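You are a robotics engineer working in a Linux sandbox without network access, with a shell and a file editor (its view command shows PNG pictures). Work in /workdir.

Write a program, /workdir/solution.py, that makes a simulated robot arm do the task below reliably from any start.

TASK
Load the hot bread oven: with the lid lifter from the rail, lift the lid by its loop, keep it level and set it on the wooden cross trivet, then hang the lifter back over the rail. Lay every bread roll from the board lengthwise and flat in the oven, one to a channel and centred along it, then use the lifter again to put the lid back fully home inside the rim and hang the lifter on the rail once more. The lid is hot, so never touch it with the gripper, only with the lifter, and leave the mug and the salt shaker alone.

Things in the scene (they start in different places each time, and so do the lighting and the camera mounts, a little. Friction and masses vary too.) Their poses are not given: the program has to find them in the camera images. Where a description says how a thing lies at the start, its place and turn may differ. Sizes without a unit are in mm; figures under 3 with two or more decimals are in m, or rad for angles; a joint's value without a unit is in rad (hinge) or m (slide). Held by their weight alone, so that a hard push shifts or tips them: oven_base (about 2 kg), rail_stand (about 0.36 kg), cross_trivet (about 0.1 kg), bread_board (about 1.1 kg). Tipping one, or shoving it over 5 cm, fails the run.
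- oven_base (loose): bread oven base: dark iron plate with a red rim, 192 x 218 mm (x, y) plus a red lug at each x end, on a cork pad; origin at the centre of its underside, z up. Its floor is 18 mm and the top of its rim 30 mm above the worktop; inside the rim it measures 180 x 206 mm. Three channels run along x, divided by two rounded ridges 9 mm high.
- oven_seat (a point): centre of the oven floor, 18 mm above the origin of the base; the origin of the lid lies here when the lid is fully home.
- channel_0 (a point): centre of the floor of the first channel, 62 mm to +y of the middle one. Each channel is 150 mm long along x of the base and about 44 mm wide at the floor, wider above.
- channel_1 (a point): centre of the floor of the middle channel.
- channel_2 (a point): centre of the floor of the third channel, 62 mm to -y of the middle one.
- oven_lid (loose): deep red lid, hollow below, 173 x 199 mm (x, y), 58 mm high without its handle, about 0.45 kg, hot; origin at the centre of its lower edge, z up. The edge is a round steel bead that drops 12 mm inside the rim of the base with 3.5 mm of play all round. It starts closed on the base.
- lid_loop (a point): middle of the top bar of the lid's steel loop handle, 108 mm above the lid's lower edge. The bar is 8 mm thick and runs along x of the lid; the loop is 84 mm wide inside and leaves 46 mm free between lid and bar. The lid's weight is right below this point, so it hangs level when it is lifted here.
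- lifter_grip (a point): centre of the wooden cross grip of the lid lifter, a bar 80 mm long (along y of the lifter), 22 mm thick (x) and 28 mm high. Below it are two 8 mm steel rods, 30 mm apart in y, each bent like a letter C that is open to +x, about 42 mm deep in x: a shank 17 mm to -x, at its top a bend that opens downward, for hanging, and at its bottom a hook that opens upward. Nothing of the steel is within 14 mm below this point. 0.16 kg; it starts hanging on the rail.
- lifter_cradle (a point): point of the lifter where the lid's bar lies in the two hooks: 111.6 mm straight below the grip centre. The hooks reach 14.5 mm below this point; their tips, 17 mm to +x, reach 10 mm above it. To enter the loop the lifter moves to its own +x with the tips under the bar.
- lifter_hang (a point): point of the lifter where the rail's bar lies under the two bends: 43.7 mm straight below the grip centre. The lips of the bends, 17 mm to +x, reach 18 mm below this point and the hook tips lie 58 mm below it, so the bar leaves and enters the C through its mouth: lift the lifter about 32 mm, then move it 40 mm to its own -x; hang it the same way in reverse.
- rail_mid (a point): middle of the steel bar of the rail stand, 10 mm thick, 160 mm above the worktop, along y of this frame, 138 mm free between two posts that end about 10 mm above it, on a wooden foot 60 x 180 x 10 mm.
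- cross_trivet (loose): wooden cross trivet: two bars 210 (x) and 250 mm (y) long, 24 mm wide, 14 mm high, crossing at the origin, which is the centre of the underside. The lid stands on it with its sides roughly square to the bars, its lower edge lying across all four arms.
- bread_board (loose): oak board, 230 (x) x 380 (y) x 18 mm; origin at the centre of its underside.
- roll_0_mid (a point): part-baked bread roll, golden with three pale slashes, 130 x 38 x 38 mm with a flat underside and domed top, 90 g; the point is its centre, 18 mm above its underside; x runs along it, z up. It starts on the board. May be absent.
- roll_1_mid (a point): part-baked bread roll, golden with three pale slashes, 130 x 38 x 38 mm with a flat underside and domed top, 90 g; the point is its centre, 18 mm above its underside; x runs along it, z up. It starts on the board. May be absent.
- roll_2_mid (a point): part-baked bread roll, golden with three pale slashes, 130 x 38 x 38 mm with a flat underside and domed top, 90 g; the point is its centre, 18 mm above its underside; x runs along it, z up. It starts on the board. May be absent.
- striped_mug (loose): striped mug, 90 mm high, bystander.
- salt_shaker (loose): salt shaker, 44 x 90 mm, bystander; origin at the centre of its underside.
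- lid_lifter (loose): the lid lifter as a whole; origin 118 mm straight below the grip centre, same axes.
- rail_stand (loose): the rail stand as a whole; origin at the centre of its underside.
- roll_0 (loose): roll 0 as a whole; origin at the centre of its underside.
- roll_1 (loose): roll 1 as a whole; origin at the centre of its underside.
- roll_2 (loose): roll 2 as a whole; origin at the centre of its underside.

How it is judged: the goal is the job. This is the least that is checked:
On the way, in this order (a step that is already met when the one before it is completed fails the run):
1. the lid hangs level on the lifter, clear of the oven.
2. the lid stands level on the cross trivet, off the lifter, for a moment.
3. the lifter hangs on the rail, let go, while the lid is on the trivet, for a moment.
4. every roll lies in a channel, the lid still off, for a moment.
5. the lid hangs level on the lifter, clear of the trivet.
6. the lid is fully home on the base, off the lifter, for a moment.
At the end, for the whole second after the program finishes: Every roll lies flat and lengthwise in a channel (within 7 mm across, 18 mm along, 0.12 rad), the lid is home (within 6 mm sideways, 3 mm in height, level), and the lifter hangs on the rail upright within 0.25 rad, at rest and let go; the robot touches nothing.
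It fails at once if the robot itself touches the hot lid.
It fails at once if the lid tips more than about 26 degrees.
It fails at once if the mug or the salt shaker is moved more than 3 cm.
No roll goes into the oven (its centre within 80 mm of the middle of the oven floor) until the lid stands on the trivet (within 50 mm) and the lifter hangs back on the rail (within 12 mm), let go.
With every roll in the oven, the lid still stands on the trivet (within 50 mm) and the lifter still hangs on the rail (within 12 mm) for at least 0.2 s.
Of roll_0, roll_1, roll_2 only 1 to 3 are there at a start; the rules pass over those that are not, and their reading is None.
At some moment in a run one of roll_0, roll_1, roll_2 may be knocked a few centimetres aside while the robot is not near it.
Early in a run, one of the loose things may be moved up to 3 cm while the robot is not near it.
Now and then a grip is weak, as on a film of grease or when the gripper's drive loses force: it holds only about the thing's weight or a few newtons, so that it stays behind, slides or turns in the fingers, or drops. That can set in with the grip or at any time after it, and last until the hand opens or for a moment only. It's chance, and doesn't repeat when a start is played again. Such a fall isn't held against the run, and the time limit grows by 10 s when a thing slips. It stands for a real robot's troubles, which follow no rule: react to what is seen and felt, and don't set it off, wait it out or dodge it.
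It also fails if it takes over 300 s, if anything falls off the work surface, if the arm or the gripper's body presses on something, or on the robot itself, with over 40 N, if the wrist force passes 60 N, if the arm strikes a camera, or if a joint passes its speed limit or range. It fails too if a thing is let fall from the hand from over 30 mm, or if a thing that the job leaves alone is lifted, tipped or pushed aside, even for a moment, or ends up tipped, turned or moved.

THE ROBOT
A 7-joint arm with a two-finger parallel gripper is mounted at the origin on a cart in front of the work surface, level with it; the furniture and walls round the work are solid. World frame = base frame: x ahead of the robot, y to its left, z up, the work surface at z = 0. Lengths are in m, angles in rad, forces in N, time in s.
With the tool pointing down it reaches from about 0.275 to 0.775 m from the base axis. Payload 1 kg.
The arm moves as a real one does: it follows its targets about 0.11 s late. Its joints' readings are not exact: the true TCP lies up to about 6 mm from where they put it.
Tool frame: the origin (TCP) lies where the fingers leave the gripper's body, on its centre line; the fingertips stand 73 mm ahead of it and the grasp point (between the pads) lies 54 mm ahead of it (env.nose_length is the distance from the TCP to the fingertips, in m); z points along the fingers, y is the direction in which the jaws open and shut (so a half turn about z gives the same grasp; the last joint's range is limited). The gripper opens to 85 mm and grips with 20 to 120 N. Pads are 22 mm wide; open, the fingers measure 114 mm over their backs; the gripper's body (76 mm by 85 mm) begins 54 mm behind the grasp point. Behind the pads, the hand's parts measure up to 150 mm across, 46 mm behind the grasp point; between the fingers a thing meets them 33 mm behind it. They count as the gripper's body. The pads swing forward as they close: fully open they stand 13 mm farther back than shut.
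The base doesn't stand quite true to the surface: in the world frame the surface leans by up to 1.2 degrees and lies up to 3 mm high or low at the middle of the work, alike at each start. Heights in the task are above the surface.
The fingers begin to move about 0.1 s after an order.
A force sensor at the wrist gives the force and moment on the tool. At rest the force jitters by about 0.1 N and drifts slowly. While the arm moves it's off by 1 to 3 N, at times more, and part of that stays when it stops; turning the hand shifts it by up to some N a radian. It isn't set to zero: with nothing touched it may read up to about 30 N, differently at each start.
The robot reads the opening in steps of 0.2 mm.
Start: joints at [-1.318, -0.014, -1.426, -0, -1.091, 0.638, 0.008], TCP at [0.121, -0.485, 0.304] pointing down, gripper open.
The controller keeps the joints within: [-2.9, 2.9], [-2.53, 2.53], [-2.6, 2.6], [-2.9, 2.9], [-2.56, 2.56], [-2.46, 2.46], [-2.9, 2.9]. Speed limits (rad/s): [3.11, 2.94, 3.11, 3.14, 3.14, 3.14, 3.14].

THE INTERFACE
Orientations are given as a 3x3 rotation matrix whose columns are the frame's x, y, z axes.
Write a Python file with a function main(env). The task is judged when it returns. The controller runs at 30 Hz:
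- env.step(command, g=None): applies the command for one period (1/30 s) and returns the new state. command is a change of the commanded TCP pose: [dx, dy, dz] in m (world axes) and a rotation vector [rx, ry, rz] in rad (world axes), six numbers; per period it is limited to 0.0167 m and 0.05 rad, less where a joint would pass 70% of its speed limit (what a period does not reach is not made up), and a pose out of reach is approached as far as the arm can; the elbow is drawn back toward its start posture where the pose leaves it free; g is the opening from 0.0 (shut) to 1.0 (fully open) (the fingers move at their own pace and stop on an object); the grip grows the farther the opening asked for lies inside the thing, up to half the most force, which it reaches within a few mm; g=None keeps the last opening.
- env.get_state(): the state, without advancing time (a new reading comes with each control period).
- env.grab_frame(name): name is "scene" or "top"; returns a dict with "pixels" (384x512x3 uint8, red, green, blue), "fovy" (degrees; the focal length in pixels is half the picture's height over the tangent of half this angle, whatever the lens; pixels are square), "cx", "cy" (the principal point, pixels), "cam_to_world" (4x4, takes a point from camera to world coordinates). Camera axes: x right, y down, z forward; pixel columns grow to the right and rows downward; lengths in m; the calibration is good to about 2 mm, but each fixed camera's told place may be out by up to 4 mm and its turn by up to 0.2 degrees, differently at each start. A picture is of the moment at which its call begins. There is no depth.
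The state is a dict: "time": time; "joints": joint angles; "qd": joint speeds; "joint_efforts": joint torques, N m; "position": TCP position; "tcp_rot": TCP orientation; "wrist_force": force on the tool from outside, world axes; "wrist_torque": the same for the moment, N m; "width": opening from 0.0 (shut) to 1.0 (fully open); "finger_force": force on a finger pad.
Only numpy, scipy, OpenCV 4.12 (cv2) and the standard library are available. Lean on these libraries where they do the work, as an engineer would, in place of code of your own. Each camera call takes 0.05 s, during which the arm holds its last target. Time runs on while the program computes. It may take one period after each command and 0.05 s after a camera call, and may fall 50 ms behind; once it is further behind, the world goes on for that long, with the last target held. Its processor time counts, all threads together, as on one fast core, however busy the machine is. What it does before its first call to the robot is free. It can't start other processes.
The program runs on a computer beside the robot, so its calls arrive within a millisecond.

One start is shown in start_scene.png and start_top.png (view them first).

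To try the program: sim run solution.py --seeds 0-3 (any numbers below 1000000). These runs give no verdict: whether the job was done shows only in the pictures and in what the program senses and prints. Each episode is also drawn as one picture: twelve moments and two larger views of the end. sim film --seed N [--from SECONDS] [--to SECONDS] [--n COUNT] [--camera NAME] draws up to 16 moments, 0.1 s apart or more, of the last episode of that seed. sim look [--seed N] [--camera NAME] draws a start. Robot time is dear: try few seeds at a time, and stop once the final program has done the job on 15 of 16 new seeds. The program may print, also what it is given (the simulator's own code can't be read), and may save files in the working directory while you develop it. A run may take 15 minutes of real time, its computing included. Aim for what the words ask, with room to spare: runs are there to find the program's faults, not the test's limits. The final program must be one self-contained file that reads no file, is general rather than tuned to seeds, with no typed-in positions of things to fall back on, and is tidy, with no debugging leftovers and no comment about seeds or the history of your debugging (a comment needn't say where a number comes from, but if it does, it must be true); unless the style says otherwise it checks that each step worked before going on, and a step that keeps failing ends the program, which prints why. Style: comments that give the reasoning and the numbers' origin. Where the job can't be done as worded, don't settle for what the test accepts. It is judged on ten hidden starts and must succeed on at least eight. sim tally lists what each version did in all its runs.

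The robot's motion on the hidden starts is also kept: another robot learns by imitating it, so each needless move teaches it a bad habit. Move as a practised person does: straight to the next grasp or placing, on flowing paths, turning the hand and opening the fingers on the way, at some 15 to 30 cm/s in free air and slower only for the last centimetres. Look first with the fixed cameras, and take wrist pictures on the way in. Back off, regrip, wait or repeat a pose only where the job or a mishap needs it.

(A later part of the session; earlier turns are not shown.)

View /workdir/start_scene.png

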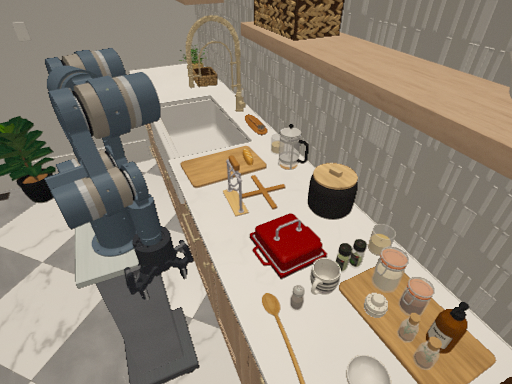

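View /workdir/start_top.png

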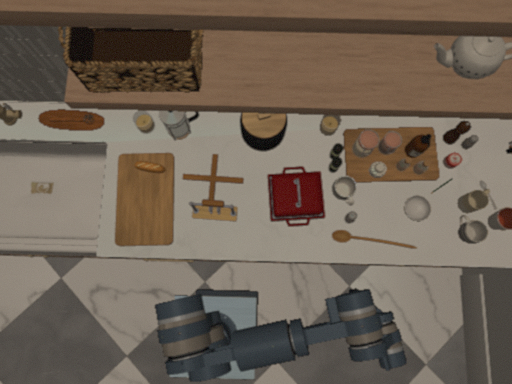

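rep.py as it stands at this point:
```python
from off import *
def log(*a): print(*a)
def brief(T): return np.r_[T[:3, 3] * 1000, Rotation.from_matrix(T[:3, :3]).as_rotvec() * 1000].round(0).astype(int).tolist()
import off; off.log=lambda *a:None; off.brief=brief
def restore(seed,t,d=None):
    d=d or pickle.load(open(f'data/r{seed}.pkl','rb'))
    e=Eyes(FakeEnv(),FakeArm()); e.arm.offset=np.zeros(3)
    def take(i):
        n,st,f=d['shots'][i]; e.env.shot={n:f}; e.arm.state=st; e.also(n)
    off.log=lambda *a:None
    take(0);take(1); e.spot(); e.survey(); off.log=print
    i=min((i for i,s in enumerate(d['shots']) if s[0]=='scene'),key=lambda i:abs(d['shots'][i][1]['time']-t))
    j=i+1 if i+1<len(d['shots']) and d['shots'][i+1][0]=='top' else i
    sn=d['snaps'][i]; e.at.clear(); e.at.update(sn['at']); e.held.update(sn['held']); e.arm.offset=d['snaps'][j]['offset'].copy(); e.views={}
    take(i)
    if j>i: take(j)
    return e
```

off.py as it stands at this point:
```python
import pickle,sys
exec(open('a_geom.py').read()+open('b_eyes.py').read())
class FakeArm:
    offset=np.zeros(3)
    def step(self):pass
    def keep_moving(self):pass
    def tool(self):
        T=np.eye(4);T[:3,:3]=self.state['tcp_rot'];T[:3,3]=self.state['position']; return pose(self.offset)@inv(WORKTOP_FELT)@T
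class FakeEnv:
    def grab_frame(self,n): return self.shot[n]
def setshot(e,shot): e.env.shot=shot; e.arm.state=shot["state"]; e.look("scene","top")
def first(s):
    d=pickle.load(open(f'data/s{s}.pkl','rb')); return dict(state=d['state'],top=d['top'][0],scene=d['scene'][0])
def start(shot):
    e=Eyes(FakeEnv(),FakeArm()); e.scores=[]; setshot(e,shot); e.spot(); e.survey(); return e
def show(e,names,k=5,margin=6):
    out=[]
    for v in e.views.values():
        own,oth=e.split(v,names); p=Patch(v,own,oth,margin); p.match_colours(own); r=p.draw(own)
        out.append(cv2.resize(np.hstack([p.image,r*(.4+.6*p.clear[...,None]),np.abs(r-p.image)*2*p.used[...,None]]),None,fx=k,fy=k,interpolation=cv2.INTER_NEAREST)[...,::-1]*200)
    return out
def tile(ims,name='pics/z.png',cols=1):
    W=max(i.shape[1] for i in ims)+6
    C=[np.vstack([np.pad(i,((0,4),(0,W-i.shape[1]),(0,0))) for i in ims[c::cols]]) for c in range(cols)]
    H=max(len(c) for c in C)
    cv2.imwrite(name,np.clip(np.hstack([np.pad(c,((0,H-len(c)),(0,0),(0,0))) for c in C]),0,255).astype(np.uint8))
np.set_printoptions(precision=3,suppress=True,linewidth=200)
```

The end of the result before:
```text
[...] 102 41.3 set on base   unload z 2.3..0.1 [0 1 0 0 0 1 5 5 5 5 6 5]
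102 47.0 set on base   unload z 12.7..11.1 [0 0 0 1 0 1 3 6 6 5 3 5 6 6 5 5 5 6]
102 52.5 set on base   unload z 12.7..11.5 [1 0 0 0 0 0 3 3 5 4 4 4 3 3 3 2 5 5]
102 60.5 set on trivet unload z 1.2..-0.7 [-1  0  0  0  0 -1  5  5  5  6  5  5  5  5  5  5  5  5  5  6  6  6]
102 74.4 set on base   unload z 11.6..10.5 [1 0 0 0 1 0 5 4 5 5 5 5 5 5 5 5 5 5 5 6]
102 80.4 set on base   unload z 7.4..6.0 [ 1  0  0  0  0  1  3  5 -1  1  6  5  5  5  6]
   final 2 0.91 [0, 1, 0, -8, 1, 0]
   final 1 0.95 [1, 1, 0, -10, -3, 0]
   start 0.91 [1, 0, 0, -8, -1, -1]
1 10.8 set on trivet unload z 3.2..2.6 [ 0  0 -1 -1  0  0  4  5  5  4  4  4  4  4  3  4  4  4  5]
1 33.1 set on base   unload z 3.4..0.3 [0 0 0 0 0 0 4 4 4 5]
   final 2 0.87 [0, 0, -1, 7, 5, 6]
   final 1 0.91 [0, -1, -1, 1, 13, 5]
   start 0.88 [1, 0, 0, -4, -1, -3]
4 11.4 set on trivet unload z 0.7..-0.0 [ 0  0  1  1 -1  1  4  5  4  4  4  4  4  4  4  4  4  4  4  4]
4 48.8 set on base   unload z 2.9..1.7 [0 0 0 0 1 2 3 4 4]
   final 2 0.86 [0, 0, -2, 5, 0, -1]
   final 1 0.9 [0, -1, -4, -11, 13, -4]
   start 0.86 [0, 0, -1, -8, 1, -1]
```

```bash
cd /workdir; export OMP_NUM_THREADS=1; cp data/r102.pkl data/rtry102.pkl; python3 - <<'E'
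from rep import *
import off
off.print=lambda *a:None
def tool(st,offset):
    T=np.eye(4);T[:3,:3]=st['tcp_rot'];T[:3,3]=st['position']; return pose(offset)@inv(WORKTOP_FELT)@T
d=pickle.load(open('data/rtry102.pkl','rb')); ims=[]
for t0 in (41.2,46.9,52.4,74.3,80.3):
    e=restore(0,t0,d); h=e.held['lid']; B=above(e.at['base'],SEAT_Z); offs=e.arm.offset
    print(t0,'offset',offs*1e3,[(n,brief(inv(B)@v.tool@h)) for n,v in e.views.items()])
    for bl in ((1,.5),(1.5,1,.6,.5,.5)):
        e.held['lid']=h; sc=e.refine(['lid'],(.01,.01,.01,.1,.1,.05),pivot=pose(LOOP_Z*UP),blurs=bl); print('  ',round(float(sc),2),brief(inv(h)@e.held['lid']))
    if t0==46.9: ims+=show(e,['lid'],k=5)
    sl=inv(h)@e.held['lid']; H=h@flat(sl,sl[2,3])
    for l in d['log']:
        T=inv(B)@tool(l,offs)@H
        if t0<l['time']<t0+1.5 and .008<T[2,3]<.018: print('      %.2f'%l['time'],brief(T),l['wrist_force'].round(1),np.round(l['wrist_torque'],2))
    b=e.at['base']; e.refine(['base'],ON_WORKTOP); print('   base',brief(inv(b)@e.at['base']))
tile(ims)
E
```

```text
41.2 offset [ 2.79   5.541 -0.   ] [('scene', [2, -1, 53, -1, -3, 0]), ('top', [0, 0, 46, 1, 1, 1])]
   0.88 [0, -1, 1, -13, 5, -4]
   0.88 [1, -1, 0, -14, 5, -5]
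      41.93 [1, -2, 18, 0, -2, -2] [ 5.3 -4.  -7.4] [ 0.01  0.27 -0.03]
      41.97 [2, -2, 17, -1, -2, -2] [ 5.4 -4.1 -7.9] [ 0.01  0.27 -0.04]
      42.00 [2, -2, 15, -1, -2, -2] [ 5.5 -4.1 -7.9] [ 0.02  0.27 -0.03]
      42.03 [2, -2, 14, -1, -2, -2] [ 5.5 -4.6 -7.5] [ 0.02  0.27 -0.02]
      42.07 [1, -2, 13, -1, -3, -1] [ 5.5 -4.3 -7.5] [ 0.02  0.29 -0.03]
      42.10 [1, -2, 12, -1, -3, -1] [ 5.8 -4.9 -7.8] [ 0.03  0.3  -0.03]
      42.13 [1, -2, 11, -1, -3, -1] [ 5.2 -5.3 -7.5] [-0.15  0.41 -0.06]
      42.17 [1, -2, 9, -1, -3, -1] [ 5.1 -5.6 -7.1] [-0.17  0.49 -0.03]
      42.20 [1, -2, 8, -1, -3, -1] [ 5.9 -4.8 -7.7] [ 0.02  0.38 -0.02]
   base [0, 0, 0, 0, 0, 0]
46.9 offset [ 2.971  4.635 -0.   ] [('scene', [0, -1, 54, 0, -2, -2]), ('top', [-2, 0, 46, 2, 2, -2])]
   0.88 [-1, -1, 2, -16, 7, -6]
   0.88 [-1, -1, 2, -17, 8, -6]
      47.78 [2, 1, 17, -2, -7, -1] [ 5.6 -5.  -7.2] [ 0.03  0.27 -0.02]
      47.82 [2, 1, 16, -2, -6, -1] [ 5.7 -4.8 -7.4] [ 0.02  0.3  -0.03]
      47.85 [2, 1, 14, -1, -6, -1] [ 4.8 -5.7 -6.4] [-0.21  0.47 -0.04]
      47.88 [2, 1, 13, -2, -6, -1] [ 4.8 -8.  -4.7] [-0.83  0.34 -0.1 ]
      47.92 [3, 0, 11, -2, -7, -1] [ 6.5 -5.1 -1.8] [ 0.    0.07 -0.03]
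      47.95 [3, 0, 10, -2, -6, -1] [ 5.9 -4.7 -2.2] [ 0.02  0.12 -0.03]
      47.98 [2, 0, 9, -1, -6, -1] [ 5.9 -4.7 -2.9] [-0.02  0.17 -0.02]
   base [0, 0, 0, 0, 0, 0]
52.4 offset [ 3.065  4.206 -0.   ] [('scene', [1, 1, 56, 1, -2, 0]), ('top', [1, 2, 48, 1, -2, 1])]
   0.87 [5, 2, 0, -5, 8, -8]
   0.87 [5, 1, 1, -5, 8, -8]
      53.30 [2, 3, 17, -3, -3, 1] [ 5.8 -4.7 -7.6] [ 0.02  0.3  -0.02]
      53.33 [1, 3, 16, -3, -3, 1] [ 5.8 -4.8 -7.7] [ 0.03  0.35 -0.02]
      53.37 [1, 2, 15, -2, -2, 0] [ 5.4 -5.  -8. ] [ 0.03  0.34 -0.03]
      53.40 [0, 2, 13, -2, -1, 0] [ 5.4 -4.7 -7.4] [-0.1   0.44 -0.04]
      53.43 [0, 2, 12, -2, -1, 0] [ 4.2 -6.7 -5.1] [-0.53  0.59 -0.09]
      53.47 [0, 2, 11, -2, -1, 0] [ 4.6 -7.6 -4.6] [-0.73  0.5  -0.12]
      53.50 [0, 2, 10, -3, -2, -1] [ 5.8 -5.3 -3. ] [-0.17  0.2  -0.06]
      53.53 [1, 1, 9, -3, -3, -1] [ 5.4 -5.8 -3.9] [-0.43  0.29 -0.09]
      53.57 [1, 1, 8, -3, -4, -1] [ 5.5 -6.4 -3.6] [-0.43  0.3  -0.1 ]
   base [0, 0, 0, 0, 0, 0]
74.3 offset [ 3.121  5.297 -0.   ] [('scene', [2, -1, 53, -1, -3, 0]), ('top', [-1, 1, 46, 1, 0, -1])]
   0.87 [1, -1, 2, -16, 5, -6]
   0.87 [1, -1, 2, -17, 5, -7]
      75.10 [0, 2, 18, 0, -2, -2] [ 4.7 -4.8 -7.5] [-0.01  0.24 -0.03]
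      75.13 [0, 2, 16, 0, -2, -1] [ 5.3 -4.4 -7.4] [-0.01  0.27 -0.03]
      75.17 [0, 2, 15, 0, -1, -1] [ 4.2 -5.6 -6.5] [-0.29  0.47 -0.06]
      75.20 [0, 3, 14, 0, -1, -1] [ 5.6 -4.5 -7.6] [-0.01  0.21 -0.04]
      75.23 [0, 2, 13, 0, -2, 0] [ 5.4 -4.8 -2.2] [ 0.    0.14 -0.02]
      75.27 [0, 2, 12, -1, -3, 0] [ 5.5 -4.9 -3. ] [-0.01  0.12 -0.03]
      75.30 [1, 2, 11, -1, -4, 0] [ 5.9 -4.7 -2.8] [-0.    0.13 -0.04]
      75.33 [1, 2, 10, -1, -4, 0] [ 5.5 -4.9 -2.4] [-0.01  0.13 -0.04]
      75.37 [1, 2, 8, -1, -4, 0] [ 6.1 -4.6 -2.4] [ 0.01  0.13 -0.04]
   base [0, 0, 0, 0, 0, 0]
80.3 offset [ 3.188  4.452 -0.   ] [('scene', [1, -1, 56, -1, -3, 0]), ('top', [-1, 0, 47, 1, 0, -2])]
   0.86 [-1, 2, 2, -4, 6, -9]
   0.86 [-1, 2, 1, -3, 6, -8]
      81.22 [-1, -2, 18, -4, -7, -1] [ 5.6 -4.8 -7.3] [-0.02  0.26 -0.02]
      81.25 [-1, -2, 16, -3, -6, -1] [ 5.3 -4.9 -7.5] [-0.02  0.28 -0.03]
      81.28 [-1, -1, 14, -3, -5, -1] [ 5.4 -4.6 -8. ] [-0.02  0.3  -0.03]
      81.32 [-2, -1, 12, -2, -4, -1] [ 5.1 -4.9 -7.9] [-0.02  0.32 -0.03]
      81.35 [-2, -1, 10, -2, -3, -1] [ 5.7 -4.5 -7.6] [ 0.06  0.24 -0.03]
      81.38 [-2, -1, 9, -1, -3, -1] [ 6.5 -3.5 -6.7] [ 0.39 -0.06  0.01]
   base [0, 0, 0, 0, 0, 0]
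```

```bash
cd /workdir; export OMP_NUM_THREADS=1; for s in 100 1 4; do cp data/r$s.pkl data/rb$s.pkl; done; cat > t13.py <<'E'
from rep import *
import off,sys
def tool(st,offset):
    T=np.eye(4);T[:3,:3]=st['tcp_rot'];T[:3,3]=st['position']; return pose(offset)@inv(WORKTOP_FELT)@T
off.print=lambda *a:None; ims=[]
for s in sys.argv[1:]:
    d=pickle.load(open(f'data/r{s}.pkl','rb')); S=d['shots']; N=d['snaps']; L=d['log']; t=np.array([l['time'] for l in L])
    for i,(n,st,f) in enumerate(S[:-1]):
        t0=st['time']
        if n=='top' and 'lid' in N[i]['held'] and 'lid' not in N[i+1]['held'] and norm(tool(st,0*UP)[:2,3]-N[i]['at']['base'][:2,3])<.08:
            e=restore(0,t0-.08,d); B=above(e.at['base'],SEAT_Z); h=e.held['lid']
            k=np.flatnonzero((t>t0)&(t<t0+1.7)); Ts=[inv(B)@tool(L[j],N[i]['offset']) for j in k]; z=np.array([(T@h)[2,3] for T in Ts])
            j=np.argmax(z<.0145); F=np.array([L[j]['wrist_force'][2] for j in k]); M=np.array([L[j]['wrist_torque'][:2] for j in k]); M-=np.median(M[j-8:j-3],0); F-=np.median(F[j-8:j-3])
            w=(z<.018)&(z>.004)&(np.arange(len(z))<j+12); first_=np.flatnonzero(w&(norm(M,axis=1)>.13))
            push=(np.array([-M[first_[0],1],M[first_[0],0]]).round(2),round(z[first_[0]]*1e3)) if len(first_) else 'clean'
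            out=[]
            for z0,sp in ((0,(.01,.01,.01,.1,.1,.05)),(-.0013,(.01,.01,0,.1,.1,.05)),(-.0013,(.01,.01,0,.1,0,.05))):
                e.held['lid']=h@pose(z0*UP); sc=e.refine(['lid'],sp,pivot=pose(LOOP_Z*UP),blurs=(1,.5)); T=Ts[j]@e.held['lid']
                out.append('(%4.1f %4.1f |%3d %3d %3d)'%(*(T[:2,3]*1e3),*brief(T)[3:]))
            print('%-8s%5.1f %s'%(s,t0,'L' if B[1,3]>0 else 'R'),*out,'push',push,'unload %.0f'%(z[np.argmax(F>2.5)]*1e3))
            if len(ims)<8 and (s,int(t0)) in (('try102',41),('101',57),('b100',49),('7',34)): ims+=show(e,['lid'],k=4)
tile(ims,cols=2)
E
python3 t13.py try102 101 7 5 side lid100 b100 right1 b1 b4 right
```

View /workdir/pics/z.png

```text
try102   41.3 R ( 1.3 -2.2 |-14   3   0) ( 2.0 -0.4 |-12   1   0) ( 2.1 -0.4 |-12  -3  -2) push (array([-0.13, -0.15]), 10) unload 0
try102   47.0 R ( 2.3  0.6 |-18   1   0) ( 3.0  3.5 |-15   4   1) ( 3.4  3.6 |-14  -6  -2) push (array([-0.18, -0.22]), 13) unload 11
try102   52.5 R ( 1.0  3.5 | -7   6   0) ( 1.3  4.4 | -6   6   0) ( 1.5  4.5 | -4  -2  -2) push (array([-0.15, -0.12]), 13) unload 10
try102   74.4 R (-0.1  2.6 |-16   3  -1) ( 0.9  5.8 |-13   4   1) ( 1.1  5.9 |-12  -2   0) push (array([-0.17, -0.28]), 13) unload 11
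try102   80.4 R (-1.6 -1.9 | -7   1  -1) (-0.8  1.1 | -2   2   0) (-0.4  1.3 | -1  -5   0) push (array([0.32, 0.38]), 7) unload 5
101      57.0 R ( 4.1 -1.2 |-28   0   1) ( 3.1 -3.1 |-32   3   0) ( 3.5 -2.7 |-28  -6  -2) push (array([-0.08,  0.23]), 10) unload 1
7        34.1 R ( 2.0 -2.5 |-18  -5  -1) ( 2.9 -0.2 |-15  -8  -2) ( 2.8 -0.3 |-15  -5  -1) push (array([-0.16, -0.31]), 10) unload 4
5        43.8 R ( 1.5 -4.8 |-24  -3  -2) ( 2.9 -0.3 |-19  -3  -1) ( 2.9 -0.3 |-19  -5  -1) push (array([-0.17, -0.29]), 10) unload 5
side     74.1 R ( 2.8 -3.2 |-26  -7  -2) ( 2.7 -2.9 |-26  -6   0) ( 2.7 -2.9 |-26  -6   0) push (array([-0.12,  0.41]), 10) unload 10
lid100   48.6 L ( 2.2 -2.0 | -3 -12  -3) ( 2.1 -2.9 | -4 -13  -3) ( 1.8 -2.9 | -4  -6  -2) push (array([0.13, 0.15]), 12) unload 11
lid100   81.1 L ( 2.1 -2.8 | -5 -12  -3) ( 2.0 -3.8 | -8  -9  -3) ( 1.8 -3.7 | -7  -4  -3) push (array([0.01, 0.15]), 11) unload 10
b100     49.6 L ( 1.7  1.1 | -4 -10   0) ( 1.6  0.1 | -6 -11  -1) ( 1.4  0.1 | -6  -4   1) push clean unload 0
right1   57.7 L ( 2.0 -1.5 |-10  -7   0) ( 1.6 -1.9 | -5  -4   1) ( 1.7 -1.9 | -5  -7   0) push (array([-0.06,  0.2 ]), 10) unload 8
b1       33.1 L ( 1.5  0.3 | -7  -5   3) ( 1.3  0.1 | -7  -2   3) ( 1.4  0.1 | -7  -5   2) push clean unload 0
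b4       48.8 L ( 1.3  0.1 |  1   7   0) ( 1.2 -0.1 | 17   2   0) ( 1.3 -0.1 | 17  -3  -1) push (array([-0.16,  0.27]), 12) unload 2
```

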